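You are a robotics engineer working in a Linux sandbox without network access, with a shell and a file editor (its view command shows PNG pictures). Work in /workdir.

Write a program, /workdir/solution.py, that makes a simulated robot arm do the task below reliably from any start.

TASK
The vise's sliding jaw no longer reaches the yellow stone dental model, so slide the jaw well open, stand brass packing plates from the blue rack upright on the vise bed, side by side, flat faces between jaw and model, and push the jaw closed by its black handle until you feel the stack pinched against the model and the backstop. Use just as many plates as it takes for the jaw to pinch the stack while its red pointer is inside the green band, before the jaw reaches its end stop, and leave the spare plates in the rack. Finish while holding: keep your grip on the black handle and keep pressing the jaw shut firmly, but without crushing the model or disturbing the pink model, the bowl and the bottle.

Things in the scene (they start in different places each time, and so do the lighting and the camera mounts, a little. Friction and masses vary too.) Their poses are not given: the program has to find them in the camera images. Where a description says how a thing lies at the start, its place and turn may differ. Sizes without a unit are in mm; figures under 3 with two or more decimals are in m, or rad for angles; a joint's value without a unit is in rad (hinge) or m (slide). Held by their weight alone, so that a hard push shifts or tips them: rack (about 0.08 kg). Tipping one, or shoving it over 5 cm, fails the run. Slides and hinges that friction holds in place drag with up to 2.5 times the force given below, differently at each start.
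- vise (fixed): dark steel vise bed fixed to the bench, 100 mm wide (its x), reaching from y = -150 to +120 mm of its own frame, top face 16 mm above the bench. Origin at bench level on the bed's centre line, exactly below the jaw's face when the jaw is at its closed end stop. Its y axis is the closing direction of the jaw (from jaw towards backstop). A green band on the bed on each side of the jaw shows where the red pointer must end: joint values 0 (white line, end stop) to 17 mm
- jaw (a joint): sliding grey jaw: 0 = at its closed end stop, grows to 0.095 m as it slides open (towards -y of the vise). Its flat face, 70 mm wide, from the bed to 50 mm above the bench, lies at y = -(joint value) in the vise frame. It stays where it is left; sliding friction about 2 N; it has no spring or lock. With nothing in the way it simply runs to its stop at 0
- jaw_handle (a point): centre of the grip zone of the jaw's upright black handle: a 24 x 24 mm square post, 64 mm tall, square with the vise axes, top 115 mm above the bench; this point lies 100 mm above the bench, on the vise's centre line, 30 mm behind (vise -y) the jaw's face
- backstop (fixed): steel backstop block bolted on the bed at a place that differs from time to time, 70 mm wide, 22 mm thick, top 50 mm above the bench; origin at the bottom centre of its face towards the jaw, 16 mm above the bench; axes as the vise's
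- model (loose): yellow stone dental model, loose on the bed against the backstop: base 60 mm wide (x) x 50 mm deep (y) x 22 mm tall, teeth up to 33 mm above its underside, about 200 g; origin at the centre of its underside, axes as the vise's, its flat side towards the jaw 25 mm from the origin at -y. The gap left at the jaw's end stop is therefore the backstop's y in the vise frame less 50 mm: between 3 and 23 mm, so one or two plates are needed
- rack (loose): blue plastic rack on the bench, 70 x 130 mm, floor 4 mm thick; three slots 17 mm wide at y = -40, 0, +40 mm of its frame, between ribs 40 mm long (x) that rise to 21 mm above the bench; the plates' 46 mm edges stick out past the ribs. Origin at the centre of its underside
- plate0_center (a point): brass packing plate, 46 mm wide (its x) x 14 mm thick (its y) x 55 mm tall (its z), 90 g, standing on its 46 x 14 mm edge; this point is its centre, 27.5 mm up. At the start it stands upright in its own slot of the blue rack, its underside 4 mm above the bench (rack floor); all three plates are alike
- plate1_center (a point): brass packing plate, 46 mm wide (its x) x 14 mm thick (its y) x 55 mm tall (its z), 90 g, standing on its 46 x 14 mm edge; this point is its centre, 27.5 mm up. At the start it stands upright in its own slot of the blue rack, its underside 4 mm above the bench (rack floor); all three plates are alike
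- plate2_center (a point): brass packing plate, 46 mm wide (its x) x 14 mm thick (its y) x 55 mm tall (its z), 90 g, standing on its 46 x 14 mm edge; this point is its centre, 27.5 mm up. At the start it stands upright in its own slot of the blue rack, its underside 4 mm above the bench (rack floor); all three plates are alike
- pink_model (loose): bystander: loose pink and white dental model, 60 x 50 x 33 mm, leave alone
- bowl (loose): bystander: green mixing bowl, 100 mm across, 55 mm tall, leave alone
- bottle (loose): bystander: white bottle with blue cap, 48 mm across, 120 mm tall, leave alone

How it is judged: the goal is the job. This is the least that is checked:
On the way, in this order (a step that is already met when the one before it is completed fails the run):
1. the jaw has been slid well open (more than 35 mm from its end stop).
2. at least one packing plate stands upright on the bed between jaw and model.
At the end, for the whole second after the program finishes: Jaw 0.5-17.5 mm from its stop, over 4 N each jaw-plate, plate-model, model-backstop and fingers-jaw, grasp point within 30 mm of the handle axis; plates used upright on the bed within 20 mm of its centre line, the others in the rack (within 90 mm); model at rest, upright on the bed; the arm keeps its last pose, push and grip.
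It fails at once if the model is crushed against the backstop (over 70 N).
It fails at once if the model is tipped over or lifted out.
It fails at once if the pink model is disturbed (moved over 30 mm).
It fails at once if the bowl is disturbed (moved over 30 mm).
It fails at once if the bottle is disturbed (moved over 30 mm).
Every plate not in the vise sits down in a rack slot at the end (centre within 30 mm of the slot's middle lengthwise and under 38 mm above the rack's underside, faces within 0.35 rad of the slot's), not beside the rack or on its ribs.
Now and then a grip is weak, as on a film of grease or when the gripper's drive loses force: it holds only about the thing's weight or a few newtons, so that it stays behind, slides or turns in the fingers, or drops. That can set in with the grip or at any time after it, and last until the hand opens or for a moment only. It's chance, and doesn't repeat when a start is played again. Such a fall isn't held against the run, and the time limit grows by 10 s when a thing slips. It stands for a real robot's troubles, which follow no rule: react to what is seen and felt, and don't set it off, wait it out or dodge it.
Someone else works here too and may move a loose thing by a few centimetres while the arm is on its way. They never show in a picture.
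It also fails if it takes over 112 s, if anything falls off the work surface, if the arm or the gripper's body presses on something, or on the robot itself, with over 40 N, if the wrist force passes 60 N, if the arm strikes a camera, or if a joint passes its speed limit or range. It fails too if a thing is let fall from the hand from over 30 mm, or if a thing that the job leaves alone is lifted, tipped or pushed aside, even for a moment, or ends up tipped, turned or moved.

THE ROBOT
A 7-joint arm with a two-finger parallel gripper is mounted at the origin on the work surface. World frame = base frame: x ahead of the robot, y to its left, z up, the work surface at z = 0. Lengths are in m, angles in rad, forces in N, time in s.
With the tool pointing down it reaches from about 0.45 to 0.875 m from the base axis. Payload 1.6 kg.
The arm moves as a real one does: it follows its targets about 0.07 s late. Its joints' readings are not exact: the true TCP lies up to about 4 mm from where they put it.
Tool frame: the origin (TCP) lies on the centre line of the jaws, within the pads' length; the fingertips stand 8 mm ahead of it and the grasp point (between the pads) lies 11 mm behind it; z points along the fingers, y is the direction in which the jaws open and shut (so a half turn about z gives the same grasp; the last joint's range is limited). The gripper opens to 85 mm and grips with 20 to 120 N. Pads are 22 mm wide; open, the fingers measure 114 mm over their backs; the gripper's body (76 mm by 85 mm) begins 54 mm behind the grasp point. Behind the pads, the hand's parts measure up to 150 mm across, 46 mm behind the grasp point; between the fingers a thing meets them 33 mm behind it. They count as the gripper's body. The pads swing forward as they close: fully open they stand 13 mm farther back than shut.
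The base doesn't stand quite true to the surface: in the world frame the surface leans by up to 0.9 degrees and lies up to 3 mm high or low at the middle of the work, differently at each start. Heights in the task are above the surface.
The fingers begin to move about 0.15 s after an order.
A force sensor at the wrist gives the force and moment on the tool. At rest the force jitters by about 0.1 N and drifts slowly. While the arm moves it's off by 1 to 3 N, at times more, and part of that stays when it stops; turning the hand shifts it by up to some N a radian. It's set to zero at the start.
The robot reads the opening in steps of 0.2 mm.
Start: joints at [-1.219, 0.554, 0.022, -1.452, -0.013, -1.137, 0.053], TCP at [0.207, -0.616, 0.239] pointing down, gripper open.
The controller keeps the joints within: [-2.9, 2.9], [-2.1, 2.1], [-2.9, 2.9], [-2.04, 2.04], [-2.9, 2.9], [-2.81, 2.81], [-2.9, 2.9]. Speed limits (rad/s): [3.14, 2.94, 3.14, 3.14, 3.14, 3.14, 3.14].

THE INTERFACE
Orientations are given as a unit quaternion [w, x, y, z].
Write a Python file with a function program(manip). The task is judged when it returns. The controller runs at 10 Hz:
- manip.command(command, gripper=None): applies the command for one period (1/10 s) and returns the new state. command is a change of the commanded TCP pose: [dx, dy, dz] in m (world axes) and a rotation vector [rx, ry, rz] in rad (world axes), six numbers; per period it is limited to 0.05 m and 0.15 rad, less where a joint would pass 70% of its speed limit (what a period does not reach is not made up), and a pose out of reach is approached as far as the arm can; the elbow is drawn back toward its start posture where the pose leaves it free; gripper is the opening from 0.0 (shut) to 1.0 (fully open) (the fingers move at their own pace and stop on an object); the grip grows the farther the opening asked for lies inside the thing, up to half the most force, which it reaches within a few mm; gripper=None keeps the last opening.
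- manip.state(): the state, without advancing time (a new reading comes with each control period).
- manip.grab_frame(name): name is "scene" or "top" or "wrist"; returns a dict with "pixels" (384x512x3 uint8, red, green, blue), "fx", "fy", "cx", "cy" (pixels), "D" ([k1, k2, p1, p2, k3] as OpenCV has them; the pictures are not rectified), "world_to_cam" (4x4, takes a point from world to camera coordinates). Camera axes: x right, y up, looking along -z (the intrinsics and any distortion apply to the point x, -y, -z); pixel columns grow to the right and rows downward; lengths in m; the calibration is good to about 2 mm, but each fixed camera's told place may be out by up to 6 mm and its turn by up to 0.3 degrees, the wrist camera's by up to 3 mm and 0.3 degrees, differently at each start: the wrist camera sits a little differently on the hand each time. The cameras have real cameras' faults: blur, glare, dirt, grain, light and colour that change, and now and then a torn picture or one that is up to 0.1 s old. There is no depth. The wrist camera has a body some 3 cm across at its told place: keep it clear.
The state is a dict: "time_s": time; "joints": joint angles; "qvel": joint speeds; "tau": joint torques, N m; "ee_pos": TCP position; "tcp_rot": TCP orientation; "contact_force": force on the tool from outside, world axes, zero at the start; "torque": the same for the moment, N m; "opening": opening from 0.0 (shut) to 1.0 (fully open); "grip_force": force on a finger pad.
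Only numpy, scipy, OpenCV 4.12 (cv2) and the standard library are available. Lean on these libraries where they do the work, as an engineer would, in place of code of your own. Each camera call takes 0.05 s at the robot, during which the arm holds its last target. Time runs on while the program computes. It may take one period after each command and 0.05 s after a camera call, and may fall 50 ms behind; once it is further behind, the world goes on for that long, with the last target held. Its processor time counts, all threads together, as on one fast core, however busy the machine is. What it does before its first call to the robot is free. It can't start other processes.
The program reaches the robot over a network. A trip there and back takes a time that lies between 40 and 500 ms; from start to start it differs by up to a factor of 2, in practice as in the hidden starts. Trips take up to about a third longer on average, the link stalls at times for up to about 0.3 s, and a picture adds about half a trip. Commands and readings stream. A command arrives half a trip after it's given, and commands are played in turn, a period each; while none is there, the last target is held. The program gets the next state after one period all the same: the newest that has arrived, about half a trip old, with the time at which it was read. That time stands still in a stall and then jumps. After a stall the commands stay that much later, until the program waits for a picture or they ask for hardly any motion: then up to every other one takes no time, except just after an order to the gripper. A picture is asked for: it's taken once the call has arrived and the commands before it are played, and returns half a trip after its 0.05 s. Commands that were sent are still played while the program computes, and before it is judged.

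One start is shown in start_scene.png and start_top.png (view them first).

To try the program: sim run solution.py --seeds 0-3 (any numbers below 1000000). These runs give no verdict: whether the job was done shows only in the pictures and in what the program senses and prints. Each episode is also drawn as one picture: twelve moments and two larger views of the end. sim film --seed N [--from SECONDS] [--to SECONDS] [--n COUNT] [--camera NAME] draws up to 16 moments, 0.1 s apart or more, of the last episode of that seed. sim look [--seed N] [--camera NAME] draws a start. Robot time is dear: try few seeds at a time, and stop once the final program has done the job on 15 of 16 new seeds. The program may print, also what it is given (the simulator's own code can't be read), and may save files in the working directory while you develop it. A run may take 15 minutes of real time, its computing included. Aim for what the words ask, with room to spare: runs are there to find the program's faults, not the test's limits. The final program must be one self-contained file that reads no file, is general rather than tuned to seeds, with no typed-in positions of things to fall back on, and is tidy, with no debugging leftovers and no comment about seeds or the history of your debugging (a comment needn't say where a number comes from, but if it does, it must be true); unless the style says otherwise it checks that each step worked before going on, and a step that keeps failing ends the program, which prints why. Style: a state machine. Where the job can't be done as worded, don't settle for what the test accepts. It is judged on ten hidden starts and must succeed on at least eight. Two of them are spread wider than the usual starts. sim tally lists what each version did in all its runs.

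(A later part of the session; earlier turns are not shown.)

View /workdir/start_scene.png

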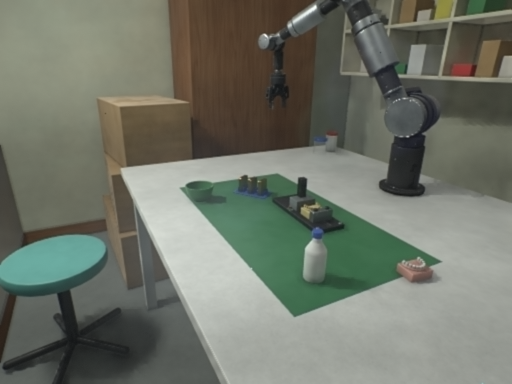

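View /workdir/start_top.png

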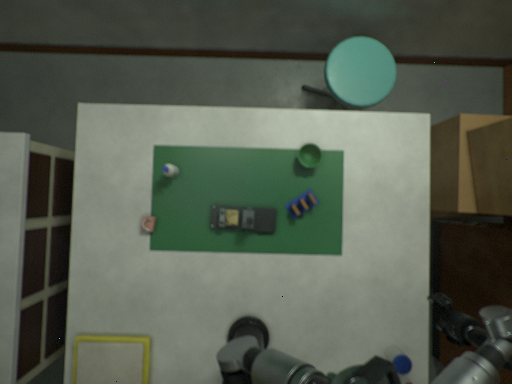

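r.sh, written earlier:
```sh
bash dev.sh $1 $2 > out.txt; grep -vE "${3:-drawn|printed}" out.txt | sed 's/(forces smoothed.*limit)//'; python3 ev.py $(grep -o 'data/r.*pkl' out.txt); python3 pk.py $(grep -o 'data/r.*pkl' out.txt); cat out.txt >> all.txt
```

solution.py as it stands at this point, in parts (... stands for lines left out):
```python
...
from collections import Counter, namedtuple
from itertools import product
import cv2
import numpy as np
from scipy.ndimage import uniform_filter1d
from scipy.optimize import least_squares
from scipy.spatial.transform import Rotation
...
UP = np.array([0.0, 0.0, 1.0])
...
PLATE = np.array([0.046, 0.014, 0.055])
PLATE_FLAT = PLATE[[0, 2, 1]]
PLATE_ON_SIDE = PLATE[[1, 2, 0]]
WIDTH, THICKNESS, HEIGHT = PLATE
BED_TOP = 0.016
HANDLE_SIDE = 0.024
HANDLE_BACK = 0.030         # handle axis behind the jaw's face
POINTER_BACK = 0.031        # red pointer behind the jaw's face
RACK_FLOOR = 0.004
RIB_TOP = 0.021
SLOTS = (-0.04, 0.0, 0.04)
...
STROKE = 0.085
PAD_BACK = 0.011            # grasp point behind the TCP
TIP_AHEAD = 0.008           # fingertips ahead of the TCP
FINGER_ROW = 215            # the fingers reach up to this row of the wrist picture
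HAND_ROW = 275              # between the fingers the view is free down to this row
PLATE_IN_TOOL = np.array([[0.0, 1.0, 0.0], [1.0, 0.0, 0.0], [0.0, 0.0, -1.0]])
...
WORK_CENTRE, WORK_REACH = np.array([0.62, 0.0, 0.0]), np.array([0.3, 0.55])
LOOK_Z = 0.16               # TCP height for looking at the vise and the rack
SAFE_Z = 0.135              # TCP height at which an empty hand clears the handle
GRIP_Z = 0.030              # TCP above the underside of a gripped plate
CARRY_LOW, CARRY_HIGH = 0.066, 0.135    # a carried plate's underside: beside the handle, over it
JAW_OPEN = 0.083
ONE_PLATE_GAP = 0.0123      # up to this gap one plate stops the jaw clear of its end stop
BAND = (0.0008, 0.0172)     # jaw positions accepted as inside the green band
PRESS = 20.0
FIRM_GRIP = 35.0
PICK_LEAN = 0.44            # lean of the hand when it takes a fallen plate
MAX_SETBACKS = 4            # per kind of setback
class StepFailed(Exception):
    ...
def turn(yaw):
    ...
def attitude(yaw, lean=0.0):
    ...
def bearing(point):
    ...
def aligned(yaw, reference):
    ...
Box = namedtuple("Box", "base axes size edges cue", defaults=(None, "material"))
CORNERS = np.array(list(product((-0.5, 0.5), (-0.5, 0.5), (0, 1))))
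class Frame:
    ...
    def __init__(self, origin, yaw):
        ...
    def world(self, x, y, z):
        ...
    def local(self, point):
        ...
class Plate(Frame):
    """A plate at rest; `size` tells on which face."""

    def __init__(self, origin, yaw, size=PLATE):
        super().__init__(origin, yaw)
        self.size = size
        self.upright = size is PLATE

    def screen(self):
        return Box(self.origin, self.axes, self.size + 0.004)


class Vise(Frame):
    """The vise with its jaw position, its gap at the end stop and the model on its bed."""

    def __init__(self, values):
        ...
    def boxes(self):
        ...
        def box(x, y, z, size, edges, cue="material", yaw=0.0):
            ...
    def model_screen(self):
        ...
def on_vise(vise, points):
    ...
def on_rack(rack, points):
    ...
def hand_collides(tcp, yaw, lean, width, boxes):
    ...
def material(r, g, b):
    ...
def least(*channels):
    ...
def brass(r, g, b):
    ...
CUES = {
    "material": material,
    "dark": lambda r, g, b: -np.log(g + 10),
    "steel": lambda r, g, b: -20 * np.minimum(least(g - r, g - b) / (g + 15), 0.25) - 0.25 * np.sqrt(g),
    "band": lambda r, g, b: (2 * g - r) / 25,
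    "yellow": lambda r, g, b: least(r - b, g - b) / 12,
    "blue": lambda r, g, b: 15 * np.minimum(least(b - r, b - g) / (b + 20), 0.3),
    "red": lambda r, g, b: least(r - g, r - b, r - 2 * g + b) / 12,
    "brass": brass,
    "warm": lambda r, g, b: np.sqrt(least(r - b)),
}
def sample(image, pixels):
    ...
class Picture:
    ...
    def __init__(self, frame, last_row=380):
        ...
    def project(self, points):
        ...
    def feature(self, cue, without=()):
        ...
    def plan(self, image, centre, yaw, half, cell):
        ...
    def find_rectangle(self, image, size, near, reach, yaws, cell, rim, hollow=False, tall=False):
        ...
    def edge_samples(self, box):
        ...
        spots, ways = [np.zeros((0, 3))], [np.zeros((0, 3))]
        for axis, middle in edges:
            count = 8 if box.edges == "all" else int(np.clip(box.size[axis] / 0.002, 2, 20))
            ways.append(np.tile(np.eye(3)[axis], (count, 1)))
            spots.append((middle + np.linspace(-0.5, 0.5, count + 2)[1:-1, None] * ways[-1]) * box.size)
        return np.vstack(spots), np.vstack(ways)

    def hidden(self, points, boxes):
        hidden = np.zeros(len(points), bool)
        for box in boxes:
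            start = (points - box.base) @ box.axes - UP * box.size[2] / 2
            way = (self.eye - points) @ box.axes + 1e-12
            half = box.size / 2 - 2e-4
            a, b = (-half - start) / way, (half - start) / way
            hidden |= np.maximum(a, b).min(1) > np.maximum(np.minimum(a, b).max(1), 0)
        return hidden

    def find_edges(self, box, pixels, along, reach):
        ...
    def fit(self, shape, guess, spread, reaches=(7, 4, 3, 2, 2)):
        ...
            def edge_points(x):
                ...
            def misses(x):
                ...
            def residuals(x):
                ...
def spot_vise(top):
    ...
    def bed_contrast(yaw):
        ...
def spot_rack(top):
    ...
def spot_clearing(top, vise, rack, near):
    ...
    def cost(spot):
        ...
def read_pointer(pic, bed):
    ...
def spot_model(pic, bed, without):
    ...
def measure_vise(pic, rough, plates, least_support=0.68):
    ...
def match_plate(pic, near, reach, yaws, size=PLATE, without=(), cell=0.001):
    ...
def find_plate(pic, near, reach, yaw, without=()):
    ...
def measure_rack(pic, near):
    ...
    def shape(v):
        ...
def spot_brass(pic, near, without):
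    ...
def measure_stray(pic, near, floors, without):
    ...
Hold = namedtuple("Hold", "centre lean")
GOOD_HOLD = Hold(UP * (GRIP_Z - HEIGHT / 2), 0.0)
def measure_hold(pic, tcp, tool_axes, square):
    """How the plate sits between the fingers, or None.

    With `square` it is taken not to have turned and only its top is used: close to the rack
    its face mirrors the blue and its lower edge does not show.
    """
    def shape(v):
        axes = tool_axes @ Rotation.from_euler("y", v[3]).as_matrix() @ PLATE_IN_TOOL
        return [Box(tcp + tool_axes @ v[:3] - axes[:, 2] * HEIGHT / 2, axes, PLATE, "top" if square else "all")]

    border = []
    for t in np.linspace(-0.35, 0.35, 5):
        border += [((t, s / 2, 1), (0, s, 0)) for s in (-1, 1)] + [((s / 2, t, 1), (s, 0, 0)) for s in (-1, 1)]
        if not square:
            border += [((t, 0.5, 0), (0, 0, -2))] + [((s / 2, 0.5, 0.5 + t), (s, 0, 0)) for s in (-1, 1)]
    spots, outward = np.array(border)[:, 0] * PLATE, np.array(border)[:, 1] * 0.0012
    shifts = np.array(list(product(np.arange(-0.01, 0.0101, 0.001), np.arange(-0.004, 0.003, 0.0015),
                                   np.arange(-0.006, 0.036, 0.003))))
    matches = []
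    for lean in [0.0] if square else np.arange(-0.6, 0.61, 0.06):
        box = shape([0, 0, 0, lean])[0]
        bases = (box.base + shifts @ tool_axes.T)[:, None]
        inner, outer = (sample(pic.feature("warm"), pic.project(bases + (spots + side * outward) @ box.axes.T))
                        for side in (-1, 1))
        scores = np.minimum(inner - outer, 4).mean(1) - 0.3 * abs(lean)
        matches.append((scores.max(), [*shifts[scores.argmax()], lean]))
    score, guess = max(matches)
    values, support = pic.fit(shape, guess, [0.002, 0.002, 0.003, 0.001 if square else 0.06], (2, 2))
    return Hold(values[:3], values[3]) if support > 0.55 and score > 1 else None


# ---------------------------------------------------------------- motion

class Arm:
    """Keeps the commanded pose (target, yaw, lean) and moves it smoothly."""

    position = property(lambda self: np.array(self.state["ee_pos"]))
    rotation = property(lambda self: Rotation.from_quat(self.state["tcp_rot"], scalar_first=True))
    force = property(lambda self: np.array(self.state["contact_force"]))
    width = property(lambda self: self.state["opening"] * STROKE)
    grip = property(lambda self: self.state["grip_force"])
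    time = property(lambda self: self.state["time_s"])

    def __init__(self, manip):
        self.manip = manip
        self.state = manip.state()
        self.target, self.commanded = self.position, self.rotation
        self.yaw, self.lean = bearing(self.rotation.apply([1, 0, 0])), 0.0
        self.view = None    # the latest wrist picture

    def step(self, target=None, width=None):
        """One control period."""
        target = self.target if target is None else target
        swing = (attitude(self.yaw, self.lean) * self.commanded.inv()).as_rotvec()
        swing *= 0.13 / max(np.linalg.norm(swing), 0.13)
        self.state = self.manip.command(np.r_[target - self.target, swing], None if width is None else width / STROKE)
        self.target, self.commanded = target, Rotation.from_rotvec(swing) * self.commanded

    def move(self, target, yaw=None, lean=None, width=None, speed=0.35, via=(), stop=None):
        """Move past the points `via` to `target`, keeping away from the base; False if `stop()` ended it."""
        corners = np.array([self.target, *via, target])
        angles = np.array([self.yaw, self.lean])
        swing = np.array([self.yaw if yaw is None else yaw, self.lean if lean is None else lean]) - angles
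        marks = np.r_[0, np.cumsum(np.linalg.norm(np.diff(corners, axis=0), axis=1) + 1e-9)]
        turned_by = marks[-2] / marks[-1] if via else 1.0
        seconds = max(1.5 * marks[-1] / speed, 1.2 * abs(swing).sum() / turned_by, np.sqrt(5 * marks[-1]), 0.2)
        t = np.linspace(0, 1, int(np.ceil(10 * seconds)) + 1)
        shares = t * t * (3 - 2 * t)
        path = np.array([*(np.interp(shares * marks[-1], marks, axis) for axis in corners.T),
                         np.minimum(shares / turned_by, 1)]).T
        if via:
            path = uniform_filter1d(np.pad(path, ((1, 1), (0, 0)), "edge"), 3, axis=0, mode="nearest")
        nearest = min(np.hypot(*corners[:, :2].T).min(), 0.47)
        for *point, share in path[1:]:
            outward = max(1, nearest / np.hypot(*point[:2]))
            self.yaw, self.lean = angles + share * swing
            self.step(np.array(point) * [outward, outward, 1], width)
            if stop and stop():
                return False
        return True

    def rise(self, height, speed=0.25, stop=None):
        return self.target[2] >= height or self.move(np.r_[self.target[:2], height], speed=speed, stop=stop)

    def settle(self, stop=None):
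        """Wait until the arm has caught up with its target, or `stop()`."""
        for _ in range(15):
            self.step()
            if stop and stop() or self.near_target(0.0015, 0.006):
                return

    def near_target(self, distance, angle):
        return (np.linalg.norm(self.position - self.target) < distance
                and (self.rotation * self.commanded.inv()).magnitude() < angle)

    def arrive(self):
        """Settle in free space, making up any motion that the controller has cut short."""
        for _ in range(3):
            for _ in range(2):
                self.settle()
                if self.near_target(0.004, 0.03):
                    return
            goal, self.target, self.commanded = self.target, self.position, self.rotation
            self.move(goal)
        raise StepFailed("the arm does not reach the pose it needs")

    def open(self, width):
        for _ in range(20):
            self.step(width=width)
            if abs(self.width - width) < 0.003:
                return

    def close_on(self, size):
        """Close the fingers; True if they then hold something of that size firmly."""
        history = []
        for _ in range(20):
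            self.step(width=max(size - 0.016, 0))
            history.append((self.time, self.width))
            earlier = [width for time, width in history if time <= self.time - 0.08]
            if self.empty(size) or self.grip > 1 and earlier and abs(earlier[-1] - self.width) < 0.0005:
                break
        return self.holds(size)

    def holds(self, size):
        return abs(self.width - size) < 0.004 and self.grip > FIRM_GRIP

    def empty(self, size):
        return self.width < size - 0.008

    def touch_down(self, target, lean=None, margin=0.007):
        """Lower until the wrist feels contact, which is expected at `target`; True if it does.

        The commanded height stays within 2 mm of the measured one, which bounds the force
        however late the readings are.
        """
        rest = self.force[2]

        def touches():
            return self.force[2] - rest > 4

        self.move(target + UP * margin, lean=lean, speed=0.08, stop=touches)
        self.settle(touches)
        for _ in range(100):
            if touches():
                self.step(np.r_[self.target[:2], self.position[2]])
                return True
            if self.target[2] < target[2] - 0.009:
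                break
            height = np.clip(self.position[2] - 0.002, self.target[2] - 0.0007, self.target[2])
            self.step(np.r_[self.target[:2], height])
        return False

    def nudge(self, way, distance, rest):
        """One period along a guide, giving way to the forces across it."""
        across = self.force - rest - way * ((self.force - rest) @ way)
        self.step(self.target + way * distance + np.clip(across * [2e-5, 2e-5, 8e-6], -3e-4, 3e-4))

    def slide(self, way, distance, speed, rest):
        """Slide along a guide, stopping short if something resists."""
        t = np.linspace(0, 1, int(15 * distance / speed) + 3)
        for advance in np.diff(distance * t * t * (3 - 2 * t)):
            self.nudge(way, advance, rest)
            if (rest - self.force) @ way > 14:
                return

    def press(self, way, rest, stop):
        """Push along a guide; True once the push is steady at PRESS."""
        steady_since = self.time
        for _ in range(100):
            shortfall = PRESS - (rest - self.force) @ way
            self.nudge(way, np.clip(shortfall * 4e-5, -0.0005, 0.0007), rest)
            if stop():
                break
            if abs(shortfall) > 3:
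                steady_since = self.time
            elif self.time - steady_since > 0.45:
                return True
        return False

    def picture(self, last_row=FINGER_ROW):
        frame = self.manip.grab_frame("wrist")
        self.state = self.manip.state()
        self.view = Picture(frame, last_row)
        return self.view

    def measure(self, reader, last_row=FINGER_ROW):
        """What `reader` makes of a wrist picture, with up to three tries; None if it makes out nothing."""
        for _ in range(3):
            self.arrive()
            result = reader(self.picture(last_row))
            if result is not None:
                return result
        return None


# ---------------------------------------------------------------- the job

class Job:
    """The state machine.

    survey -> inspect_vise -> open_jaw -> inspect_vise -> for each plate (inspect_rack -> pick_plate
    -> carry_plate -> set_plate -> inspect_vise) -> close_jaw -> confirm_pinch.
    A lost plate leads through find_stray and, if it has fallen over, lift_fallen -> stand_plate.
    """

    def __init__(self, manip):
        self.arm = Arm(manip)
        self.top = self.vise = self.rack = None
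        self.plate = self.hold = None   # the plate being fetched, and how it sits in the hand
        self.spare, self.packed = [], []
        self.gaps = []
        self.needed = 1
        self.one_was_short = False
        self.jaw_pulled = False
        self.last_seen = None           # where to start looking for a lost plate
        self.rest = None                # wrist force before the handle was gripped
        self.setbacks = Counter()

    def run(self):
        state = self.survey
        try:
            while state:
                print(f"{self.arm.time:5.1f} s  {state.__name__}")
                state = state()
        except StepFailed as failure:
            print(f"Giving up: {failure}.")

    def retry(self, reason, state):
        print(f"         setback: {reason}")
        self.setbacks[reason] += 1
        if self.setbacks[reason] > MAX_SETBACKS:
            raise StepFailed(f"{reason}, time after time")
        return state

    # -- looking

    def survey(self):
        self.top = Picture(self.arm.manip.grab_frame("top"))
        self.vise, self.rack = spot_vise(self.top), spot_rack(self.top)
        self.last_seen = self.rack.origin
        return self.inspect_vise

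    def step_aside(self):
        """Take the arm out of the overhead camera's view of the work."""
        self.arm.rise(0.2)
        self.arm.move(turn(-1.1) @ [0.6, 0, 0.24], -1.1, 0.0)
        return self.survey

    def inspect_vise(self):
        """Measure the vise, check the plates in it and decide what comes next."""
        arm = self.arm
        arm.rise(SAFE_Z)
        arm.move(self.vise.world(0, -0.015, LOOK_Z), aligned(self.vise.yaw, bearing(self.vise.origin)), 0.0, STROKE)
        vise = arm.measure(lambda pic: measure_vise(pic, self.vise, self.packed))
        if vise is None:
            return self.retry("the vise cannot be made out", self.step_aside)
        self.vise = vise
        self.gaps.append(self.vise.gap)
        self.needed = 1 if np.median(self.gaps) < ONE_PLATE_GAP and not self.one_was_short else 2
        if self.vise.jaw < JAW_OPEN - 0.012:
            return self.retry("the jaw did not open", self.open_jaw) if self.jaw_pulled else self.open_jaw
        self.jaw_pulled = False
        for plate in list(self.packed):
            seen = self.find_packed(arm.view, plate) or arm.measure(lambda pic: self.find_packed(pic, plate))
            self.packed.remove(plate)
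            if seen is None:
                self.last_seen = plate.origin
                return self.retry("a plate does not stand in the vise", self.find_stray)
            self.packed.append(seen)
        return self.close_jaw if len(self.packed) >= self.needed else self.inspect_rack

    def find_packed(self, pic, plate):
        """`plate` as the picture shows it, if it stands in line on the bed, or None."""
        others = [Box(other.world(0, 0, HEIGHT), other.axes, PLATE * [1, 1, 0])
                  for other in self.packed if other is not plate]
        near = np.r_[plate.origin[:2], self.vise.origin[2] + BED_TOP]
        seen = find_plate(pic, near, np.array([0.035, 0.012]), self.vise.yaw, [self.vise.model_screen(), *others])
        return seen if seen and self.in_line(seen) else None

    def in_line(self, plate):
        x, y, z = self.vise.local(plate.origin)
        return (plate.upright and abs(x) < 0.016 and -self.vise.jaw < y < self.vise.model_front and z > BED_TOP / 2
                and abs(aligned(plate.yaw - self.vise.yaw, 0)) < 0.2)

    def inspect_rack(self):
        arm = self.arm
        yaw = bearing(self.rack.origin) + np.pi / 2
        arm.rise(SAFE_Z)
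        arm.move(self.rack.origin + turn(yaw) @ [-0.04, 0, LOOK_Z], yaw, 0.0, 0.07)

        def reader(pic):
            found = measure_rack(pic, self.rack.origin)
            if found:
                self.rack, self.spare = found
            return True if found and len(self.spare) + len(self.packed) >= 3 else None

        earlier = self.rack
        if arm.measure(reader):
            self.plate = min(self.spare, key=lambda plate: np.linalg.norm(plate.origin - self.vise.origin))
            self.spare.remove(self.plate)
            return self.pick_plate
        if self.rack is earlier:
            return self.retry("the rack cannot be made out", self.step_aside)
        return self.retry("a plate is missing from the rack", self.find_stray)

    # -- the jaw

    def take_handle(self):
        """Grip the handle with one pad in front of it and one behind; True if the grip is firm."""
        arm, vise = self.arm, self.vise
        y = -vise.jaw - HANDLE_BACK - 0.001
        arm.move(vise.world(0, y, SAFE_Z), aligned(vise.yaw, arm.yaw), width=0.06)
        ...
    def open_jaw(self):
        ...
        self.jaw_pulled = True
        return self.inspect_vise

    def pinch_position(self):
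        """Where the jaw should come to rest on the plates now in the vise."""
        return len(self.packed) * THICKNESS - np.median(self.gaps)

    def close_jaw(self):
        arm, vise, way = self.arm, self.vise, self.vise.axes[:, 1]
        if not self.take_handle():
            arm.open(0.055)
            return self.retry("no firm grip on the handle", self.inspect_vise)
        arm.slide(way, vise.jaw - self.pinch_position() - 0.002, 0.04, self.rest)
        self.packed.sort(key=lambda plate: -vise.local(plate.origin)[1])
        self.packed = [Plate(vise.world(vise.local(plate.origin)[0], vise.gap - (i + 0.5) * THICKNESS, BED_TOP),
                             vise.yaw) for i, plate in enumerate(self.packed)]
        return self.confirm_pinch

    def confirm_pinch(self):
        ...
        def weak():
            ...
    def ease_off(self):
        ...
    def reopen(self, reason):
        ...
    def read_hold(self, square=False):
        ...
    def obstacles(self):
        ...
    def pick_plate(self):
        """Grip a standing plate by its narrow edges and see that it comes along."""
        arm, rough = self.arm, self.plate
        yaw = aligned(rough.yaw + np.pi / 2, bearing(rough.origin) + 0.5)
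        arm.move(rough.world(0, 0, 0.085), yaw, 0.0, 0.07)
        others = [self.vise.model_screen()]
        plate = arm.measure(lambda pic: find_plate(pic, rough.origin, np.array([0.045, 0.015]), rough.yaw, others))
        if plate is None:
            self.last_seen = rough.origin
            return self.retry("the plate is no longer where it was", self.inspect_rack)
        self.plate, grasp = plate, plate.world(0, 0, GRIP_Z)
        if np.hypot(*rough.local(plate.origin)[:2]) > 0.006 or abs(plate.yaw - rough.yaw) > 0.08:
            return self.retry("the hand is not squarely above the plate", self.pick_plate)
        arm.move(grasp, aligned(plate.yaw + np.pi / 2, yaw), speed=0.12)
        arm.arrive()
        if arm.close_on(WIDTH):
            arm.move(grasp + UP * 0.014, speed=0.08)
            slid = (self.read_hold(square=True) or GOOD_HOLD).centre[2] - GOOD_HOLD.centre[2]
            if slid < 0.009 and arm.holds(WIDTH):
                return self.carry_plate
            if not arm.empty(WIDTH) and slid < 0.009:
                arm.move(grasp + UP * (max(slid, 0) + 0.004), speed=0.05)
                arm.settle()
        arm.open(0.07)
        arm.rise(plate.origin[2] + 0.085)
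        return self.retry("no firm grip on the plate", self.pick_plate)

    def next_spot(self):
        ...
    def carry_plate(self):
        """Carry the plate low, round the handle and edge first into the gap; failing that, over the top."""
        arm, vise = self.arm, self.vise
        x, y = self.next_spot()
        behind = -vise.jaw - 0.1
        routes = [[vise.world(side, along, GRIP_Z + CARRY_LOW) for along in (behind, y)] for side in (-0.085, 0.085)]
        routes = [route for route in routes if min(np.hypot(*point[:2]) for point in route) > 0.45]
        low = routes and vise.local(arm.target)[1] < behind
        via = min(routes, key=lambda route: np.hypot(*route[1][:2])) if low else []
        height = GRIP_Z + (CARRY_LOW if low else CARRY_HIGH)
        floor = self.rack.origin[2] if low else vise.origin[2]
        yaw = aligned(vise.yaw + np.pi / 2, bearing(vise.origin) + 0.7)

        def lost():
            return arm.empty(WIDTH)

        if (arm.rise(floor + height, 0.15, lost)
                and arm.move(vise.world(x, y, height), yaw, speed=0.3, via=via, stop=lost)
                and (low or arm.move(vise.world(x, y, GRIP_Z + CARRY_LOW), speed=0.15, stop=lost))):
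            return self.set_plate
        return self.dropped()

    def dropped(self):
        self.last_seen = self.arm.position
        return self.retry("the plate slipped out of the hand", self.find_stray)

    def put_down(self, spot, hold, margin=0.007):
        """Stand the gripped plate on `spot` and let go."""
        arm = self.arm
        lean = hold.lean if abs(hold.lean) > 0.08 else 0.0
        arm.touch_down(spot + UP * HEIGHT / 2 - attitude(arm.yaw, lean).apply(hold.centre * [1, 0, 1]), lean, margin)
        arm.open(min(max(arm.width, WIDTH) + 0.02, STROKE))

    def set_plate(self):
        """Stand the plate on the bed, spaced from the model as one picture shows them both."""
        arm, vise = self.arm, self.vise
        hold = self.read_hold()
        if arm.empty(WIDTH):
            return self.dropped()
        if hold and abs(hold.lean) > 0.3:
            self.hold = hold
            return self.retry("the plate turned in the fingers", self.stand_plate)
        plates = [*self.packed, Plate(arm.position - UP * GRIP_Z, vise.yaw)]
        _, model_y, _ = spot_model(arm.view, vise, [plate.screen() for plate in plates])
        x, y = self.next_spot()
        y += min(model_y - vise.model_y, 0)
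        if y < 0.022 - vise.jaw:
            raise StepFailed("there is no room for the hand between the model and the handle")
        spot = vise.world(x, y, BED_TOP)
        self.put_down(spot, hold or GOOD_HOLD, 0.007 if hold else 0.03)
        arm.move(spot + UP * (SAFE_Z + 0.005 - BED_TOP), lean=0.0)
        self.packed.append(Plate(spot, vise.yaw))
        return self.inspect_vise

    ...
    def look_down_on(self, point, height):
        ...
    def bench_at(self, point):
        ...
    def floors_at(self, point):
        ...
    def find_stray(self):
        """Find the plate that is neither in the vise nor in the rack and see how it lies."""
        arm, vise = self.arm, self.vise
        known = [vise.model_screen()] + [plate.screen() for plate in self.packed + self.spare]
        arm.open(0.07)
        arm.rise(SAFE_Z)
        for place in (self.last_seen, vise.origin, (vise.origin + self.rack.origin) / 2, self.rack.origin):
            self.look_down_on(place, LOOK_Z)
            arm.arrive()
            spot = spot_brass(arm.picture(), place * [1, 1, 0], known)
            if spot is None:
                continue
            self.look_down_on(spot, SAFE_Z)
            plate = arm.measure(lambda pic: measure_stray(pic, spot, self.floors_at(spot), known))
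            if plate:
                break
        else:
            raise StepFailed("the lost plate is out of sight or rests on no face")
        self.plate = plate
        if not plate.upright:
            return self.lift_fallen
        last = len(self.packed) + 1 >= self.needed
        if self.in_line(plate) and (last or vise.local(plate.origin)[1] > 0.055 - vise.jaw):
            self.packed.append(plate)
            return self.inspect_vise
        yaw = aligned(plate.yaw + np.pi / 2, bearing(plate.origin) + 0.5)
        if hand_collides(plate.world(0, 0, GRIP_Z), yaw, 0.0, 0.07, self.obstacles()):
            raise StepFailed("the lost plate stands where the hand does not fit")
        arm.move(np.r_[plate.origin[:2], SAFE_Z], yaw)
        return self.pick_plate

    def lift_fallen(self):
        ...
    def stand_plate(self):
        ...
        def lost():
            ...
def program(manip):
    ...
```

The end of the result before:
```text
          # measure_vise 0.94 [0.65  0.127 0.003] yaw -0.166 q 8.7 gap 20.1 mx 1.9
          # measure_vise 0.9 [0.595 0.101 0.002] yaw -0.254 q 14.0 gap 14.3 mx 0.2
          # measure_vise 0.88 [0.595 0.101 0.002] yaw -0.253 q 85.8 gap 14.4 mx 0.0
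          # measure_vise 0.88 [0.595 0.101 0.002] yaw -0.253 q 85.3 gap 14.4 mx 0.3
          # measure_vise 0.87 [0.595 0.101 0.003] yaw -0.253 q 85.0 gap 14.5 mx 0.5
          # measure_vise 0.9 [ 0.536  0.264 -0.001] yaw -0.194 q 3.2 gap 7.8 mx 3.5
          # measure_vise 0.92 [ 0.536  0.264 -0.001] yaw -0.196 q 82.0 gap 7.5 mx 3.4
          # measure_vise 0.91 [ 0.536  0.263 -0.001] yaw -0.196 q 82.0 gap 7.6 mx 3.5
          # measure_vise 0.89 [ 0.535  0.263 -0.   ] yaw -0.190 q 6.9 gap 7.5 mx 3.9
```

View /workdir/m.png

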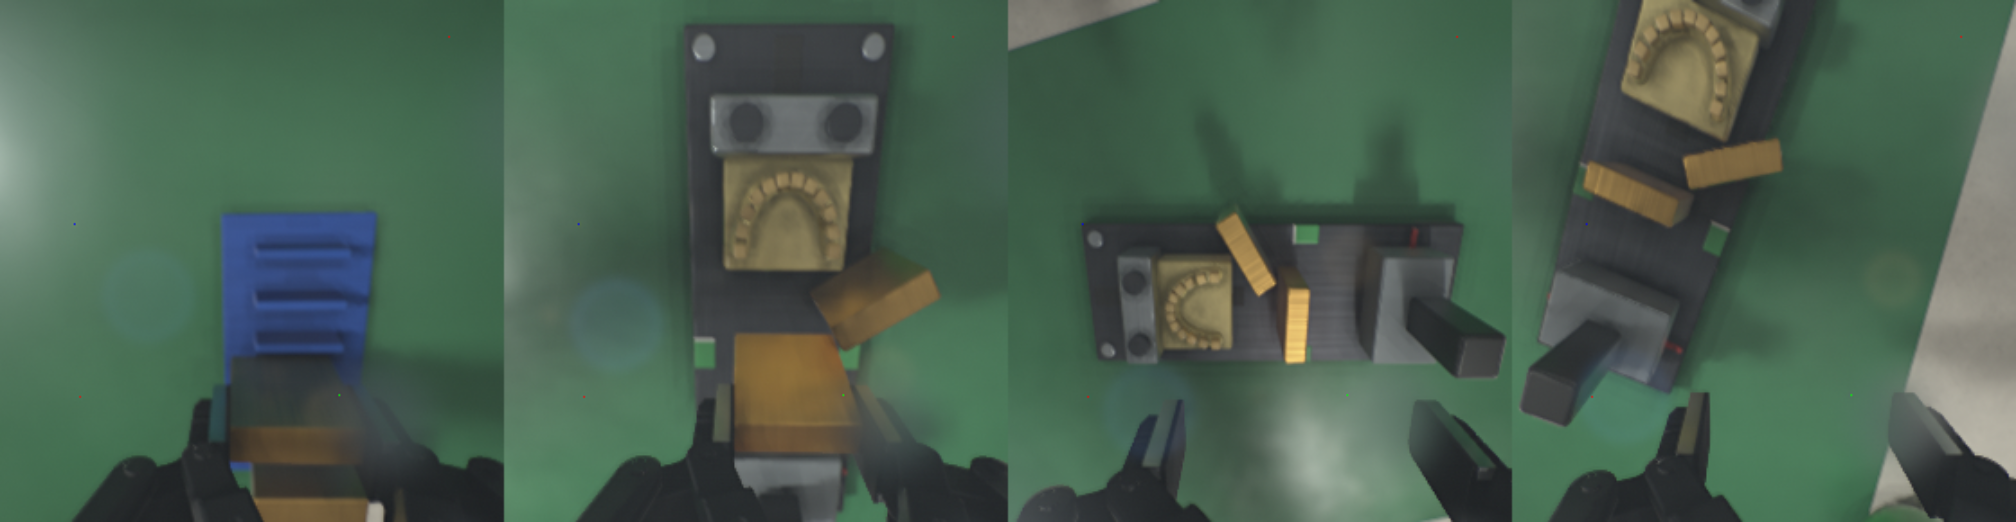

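```bash
cd /workdir; python3 - <<'E'
s=open('solution.py').read()
def rep(a,b):
    global s
    assert s.count(a)==1,(a,s.count(a)); s=s.replace(a,b)
rep('''        x, y = self.next_spot()
        behind =''','''        x, y = self.next_spot()
        y = max(y - 0.018, 0.03 - vise.jaw)     # well back from its place, in case it has turned in the fingers
        behind =''')
rep('''        arm.touch_down(spot + UP * HEIGHT / 2 - attitude(arm.yaw, lean).apply(hold.centre * [1, 0, 1]), lean, margin)
''','''        target = spot + UP * HEIGHT / 2 - attitude(arm.yaw, lean).apply(hold.centre * [1, 0, 1])
        arm.move(np.r_[target[:2], arm.target[2]], lean=lean, speed=0.08)
        arm.touch_down(target, margin)
''')
rep("def touch_down(self, target, lean=None, margin=0.007):","def touch_down(self, target, margin=0.007):")
rep("self.move(target + UP * margin, lean=lean, speed=0.08","self.move(target + UP * margin, speed=0.08")
rep("def put_down(self, spot, hold, margin=0.007):","def put_down(self, spot, hold, margin):")
open('solution.py','w').write(s)
E
F='drawn|printed|# measure_(vise|rack) [01[]|survey|1 run'
(cat hk4.py; echo 'PLAN=[(.0,-.2),(.008,.2)]') > hk.py; bash r.sh 18 hk.py "$F"
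```

```text
seed 18: ran (74.64 s, 1.23 s of it while the program computed)
  peaks : {'wrist_N': 20.3, 'joint_speed': 0.51}
      0.0 s  inspect_vise
      4.9 s  open_jaw
      9.3 s  inspect_vise
     11.3 s  inspect_rack
     13.9 s  pick_plate
          # measure_hold 0.93 [-1.919 -0.961  6.696] -0.00
     18.1 s  carry_plate
          REGRIPPED 0.0 -0.2
     24.7 s  set_plate
          # measure_hold 0.97 [-2.687 -1.296  6.76 ] -0.20
     30.5 s  inspect_vise
     33.1 s  inspect_rack
          # find_plate None 0.35
     35.8 s  pick_plate
          # measure_hold 0.85 [-2.635 -0.961  7.271] -0.00
     40.0 s  carry_plate
          REGRIPPED 0.008 0.2
             setback: the plate slipped out of the hand
     43.3 s  find_stray
          # spot_brass [ 0.61  -0.289  0.   ]
          # measure_stray [ 0.608 -0.296  0.008] 3.00 [0.046 0.014 0.055]
     47.9 s  pick_plate
          # measure_hold 0.87 [-2.344 -0.891  6.461] -0.00
     51.8 s  carry_plate
     55.1 s  set_plate
          # measure_hold 0.86 [-1.791 -1.197  5.877] -0.01
     61.2 s  inspect_vise
     63.8 s  close_jaw
     69.1 s  confirm_pinch
    Done: 2 plate(s), pointer 14.2 mm from the end stop, pressing with 20 N.
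    AFTER [[-4.0, -20.0, 0.0], [-4.0, -20.0, 0.0], [-4.0, -20.0, 0.0]] 62
    LOG data/r225762983.pkl
data/r225762983.pkl ['42.6-43.1 g4 w45.3']
data/r225762983.pkl ['9.1 [  7.   1. -15.]', '29.4 [-2. -1. 14.]', '70.8 [ -6. -20.   3.]', '71.7 [ -4. -20.   0.]', '73.1 [ -4. -20.   0.]']
```

```bash
cd /workdir; awk 'length>120' solution.py; sim run solution.py --seeds 100-107 > f1.txt; grep -E "^seed|peaks|setback|Done|Giving|Error|Trace" f1.txt | sed 's/(forces smoothed.*limit)//'
```

```text
        return (plan + 3 * (on_vise(vise, points) | on_rack(rack, points))).mean() + 0.015 * np.linalg.norm(spot.origin - near)
seed 100: ran (61.77 s, 1.07 s of it while the program computed)
  peaks : {'wrist_N': 21.86, 'joint_speed': 0.43}
    Done: 2 plate(s), pointer 13.1 mm from the end stop, pressing with 20 N.
seed 101: ran (63.39 s, 1.08 s of it while the program computed)
  peaks : {'wrist_N': 23.33, 'joint_speed': 0.43}
    Done: 2 plate(s), pointer 7.1 mm from the end stop, pressing with 23 N.
seed 102: ran (42.46 s, 0.73 s of it while the program computed)
  peaks : {'wrist_N': 19.02, 'joint_speed': 0.56}
    Done: 1 plate(s), pointer 2.3 mm from the end stop, pressing with 19 N.
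seed 103: ran (39.08 s, 0.7 s of it while the program computed)
  peaks : {'wrist_N': 22.81, 'joint_speed': 0.37}
    Done: 1 plate(s), pointer 9.2 mm from the end stop, pressing with 21 N.
seed 104: ran (50.62 s, 0.99 s of it while the program computed)
  peaks : {'wrist_N': 19.15, 'joint_speed': 0.52}
    Done: 2 plate(s), pointer 9.9 mm from the end stop, pressing with 19 N.
seed 105: ran (43.69 s, 0.7 s of it while the program computed)
  peaks : {'wrist_N': 22.24, 'joint_speed': 0.37}
    Done: 1 plate(s), pointer 7.2 mm from the end stop, pressing with 22 N.
seed 106: ran (36.0 s, 0.67 s of it while the program computed)
  peaks : {'wrist_N': 20.61, 'joint_speed': 0.47}
    Done: 1 plate(s), pointer 9.3 mm from the end stop, pressing with 20 N.
seed 107: ran (43.36 s, 0.67 s of it while the program computed)
  peaks : {'wrist_N': 26.13, 'joint_speed': 0.55}
             setback: no firm grip on the plate
    Done: 1 plate(s), pointer 9.3 mm from the end stop, pressing with 24 N.
seed 100 drawn, picture: /workdir/pics/film_57_100.png
seed 101 drawn, picture: /workdir/pics/film_57_101.png
seed 102 drawn, picture: /workdir/pics/film_57_102.png
seed 103 drawn, picture: /workdir/pics/film_57_103.png
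seed 104 drawn, picture: /workdir/pics/film_57_104.png
seed 105 drawn, picture: /workdir/pics/film_57_105.png
seed 106 drawn, picture: /workdir/pics/film_57_106.png
seed 107 drawn, picture: /workdir/pics/film_57_107.png
```

```bash
cd /workdir; cat > ends.py <<'E'
import cv2,sys,re,numpy as np
ims=[]
for fn in re.findall(r'/workdir/pics/\S+png',open(sys.argv[1]).read()):
    a=cv2.imread(fn); w=a[675:,:600][90:350,110:450]; t=cv2.resize(a[675:,600:][140:330,150:450],(410,260))
    ims.append(np.hstack([w,t]))
cv2.imwrite('m.png',cv2.resize(np.vstack([np.hstack(ims[i:i+2]) for i in range(0,len(ims),2)]),None,fx=1.3,fy=1.3))
E
python3 ends.py f1.txt
```

View /workdir/m.png

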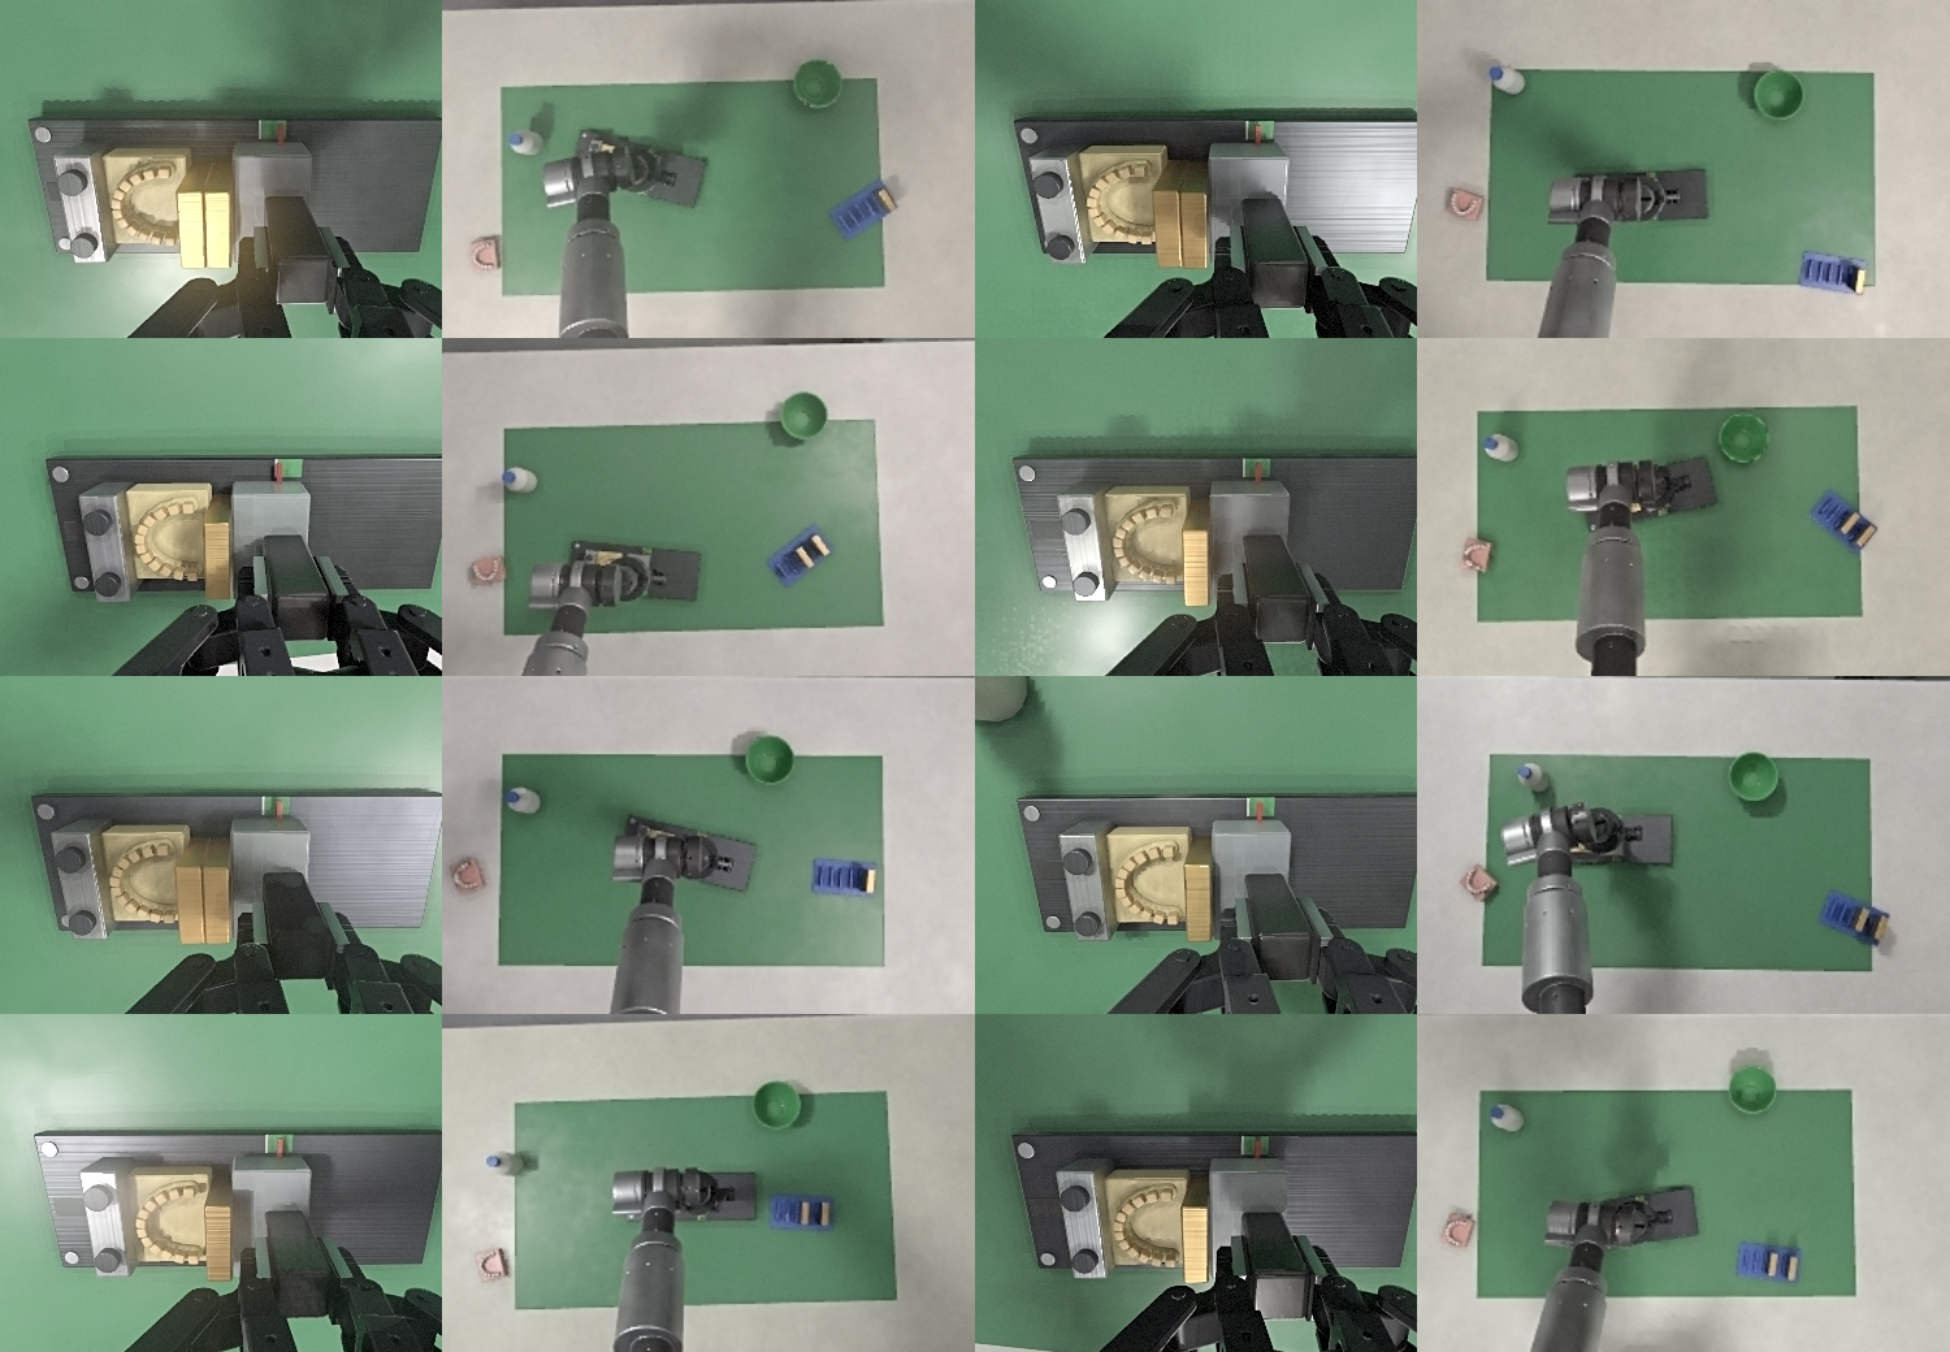

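```bash
cd /workdir; python3 - <<'E'
s=open('solution.py').read()
def rep(a,b):
    global s
    assert s.count(a)==1,(a,s.count(a)); s=s.replace(a,b)
rep('''        return (plan + 3 * (on_vise(vise, points) | on_rack(rack, points))).mean() + 0.015 * np.linalg.norm(spot.origin - near)
''','''        taken = on_vise(vise, points) | on_rack(rack, points)
        return plan.mean() + 3 * taken.mean() + 0.015 * np.linalg.norm(spot.origin - near)
''')
rep('''        self.upright = size is PLATE
''','''        self.upright = size is PLATE
        self.grip_yaw = aligned(yaw + np.pi / 2, bearing(origin) + 0.5)     # within the last joint's range
''')
rep('''        yaw = aligned(rough.yaw + np.pi / 2, bearing(rough.origin) + 0.5)
        arm.move(rough.world(0, 0, 0.085), yaw, 0.0, 0.07)
''','''        arm.move(rough.world(0, 0, 0.085), rough.grip_yaw, 0.0, 0.07)
''')
rep("aligned(plate.yaw + np.pi / 2, yaw), speed=0.12)","aligned(plate.grip_yaw, arm.yaw), speed=0.12)")
rep('''        yaw = aligned(plate.yaw + np.pi / 2, bearing(plate.origin) + 0.5)
        if hand_collides(plate.world(0, 0, GRIP_Z), yaw, 0.0, 0.07, self.obstacles()):''','''        if hand_collides(plate.world(0, 0, GRIP_Z), plate.grip_yaw, 0.0, 0.07, self.obstacles()):''')
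rep("arm.move(np.r_[plate.origin[:2], SAFE_Z], yaw)","arm.move(np.r_[plate.origin[:2], SAFE_Z], plate.grip_yaw)")
rep("min(self.spare, key=lambda plate: np.linalg.norm(plate.origin - self.vise.origin))","min(self.spare, key=self.awkwardness)")
rep('''    # -- the jaw
''','''    def awkwardness(self, plate):
        """Sorts the plates: those that leave the hand clear of the vise first, then the nearest."""
        padded = [box._replace(size=box.size + [0.024, 0.024, 0.005]) for box in self.vise.boxes()]
        return (hand_collides(plate.world(0, 0, GRIP_Z), plate.grip_yaw, 0.0, 0.07, padded),
                np.linalg.norm(plate.origin - self.vise.origin))

    # -- the jaw
''')
rep('''    def inspect_rack(self):
''','''    def inspect_rack(self):
        """Measure the rack, account for all three plates and choose one."""
''')
rep('''    def screen(self):
''','''    def screen(self):
        """A box a little larger than the plate, for hiding what lies behind it."""
''')
rep('''    def hidden(self, points, boxes):
''','''    def hidden(self, points, boxes):
        """Which of the points a box hides from the camera."""
''')
rep('''    def close_jaw(self):
''','''    def close_jaw(self):
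        """Slide the jaw up to the stack, which gathers the plates against the model."""
''')
open('solution.py','w').write(s)
E
awk 'length>120' solution.py; python3 -m py_compile solution.py && sim run solution.py --seeds 200-207 > f2.txt; grep -E "^seed.*:.*\(|peaks|setback|Done|Giving|Error|Trace" f2.txt | sed 's/(forces smoothed.*limit)//'; python3 ends.py f2.txt
```

View /workdir/m.png

```text
seed 200: ran (64.14 s, 1.32 s of it while the program computed)
  peaks : {'wrist_N': 12.81, 'joint_speed': 0.44}
             setback: a plate does not stand in the vise
             setback: a plate does not stand in the vise
             setback: a plate does not stand in the vise
             setback: a plate does not stand in the vise
             setback: a plate does not stand in the vise
    Giving up: a plate does not stand in the vise, time after time.
seed 201: ran (57.74 s, 1.16 s of it while the program computed)
  peaks : {'wrist_N': 23.2, 'joint_speed': 0.39}
    Done: 2 plate(s), pointer 15.1 mm from the end stop, pressing with 23 N.
seed 202: ran (34.93 s, 0.73 s of it while the program computed)
  peaks : {'wrist_N': 19.2, 'joint_speed': 0.48}
    Done: 1 plate(s), pointer 2.4 mm from the end stop, pressing with 19 N.
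seed 203: ran (66.9 s, 1.05 s of it while the program computed)
  peaks : {'wrist_N': 21.78, 'joint_speed': 0.44}
    Done: 2 plate(s), pointer 7.4 mm from the end stop, pressing with 21 N.
seed 204: ran (36.21 s, 0.68 s of it while the program computed)
  peaks : {'wrist_N': 19.64, 'joint_speed': 0.49}
    Done: 1 plate(s), pointer 7.7 mm from the end stop, pressing with 19 N.
seed 205: ran (44.09 s, 0.62 s of it while the program computed)
  peaks : {'wrist_N': 20.6, 'joint_speed': 0.52}
             setback: the hand is not squarely above the plate
    Done: 1 plate(s), pointer 8.9 mm from the end stop, pressing with 20 N.
seed 206: ran (42.32 s, 0.69 s of it while the program computed)
  peaks : {'wrist_N': 20.53, 'joint_speed': 0.46}
    Done: 1 plate(s), pointer 9.1 mm from the end stop, pressing with 20 N.
seed 207: ran (50.7 s, 0.97 s of it while the program computed)
  peaks : {'wrist_N': 18.73, 'joint_speed': 0.48}
    Done: 2 plate(s), pointer 16.1 mm from the end stop, pressing with 19 N.
```

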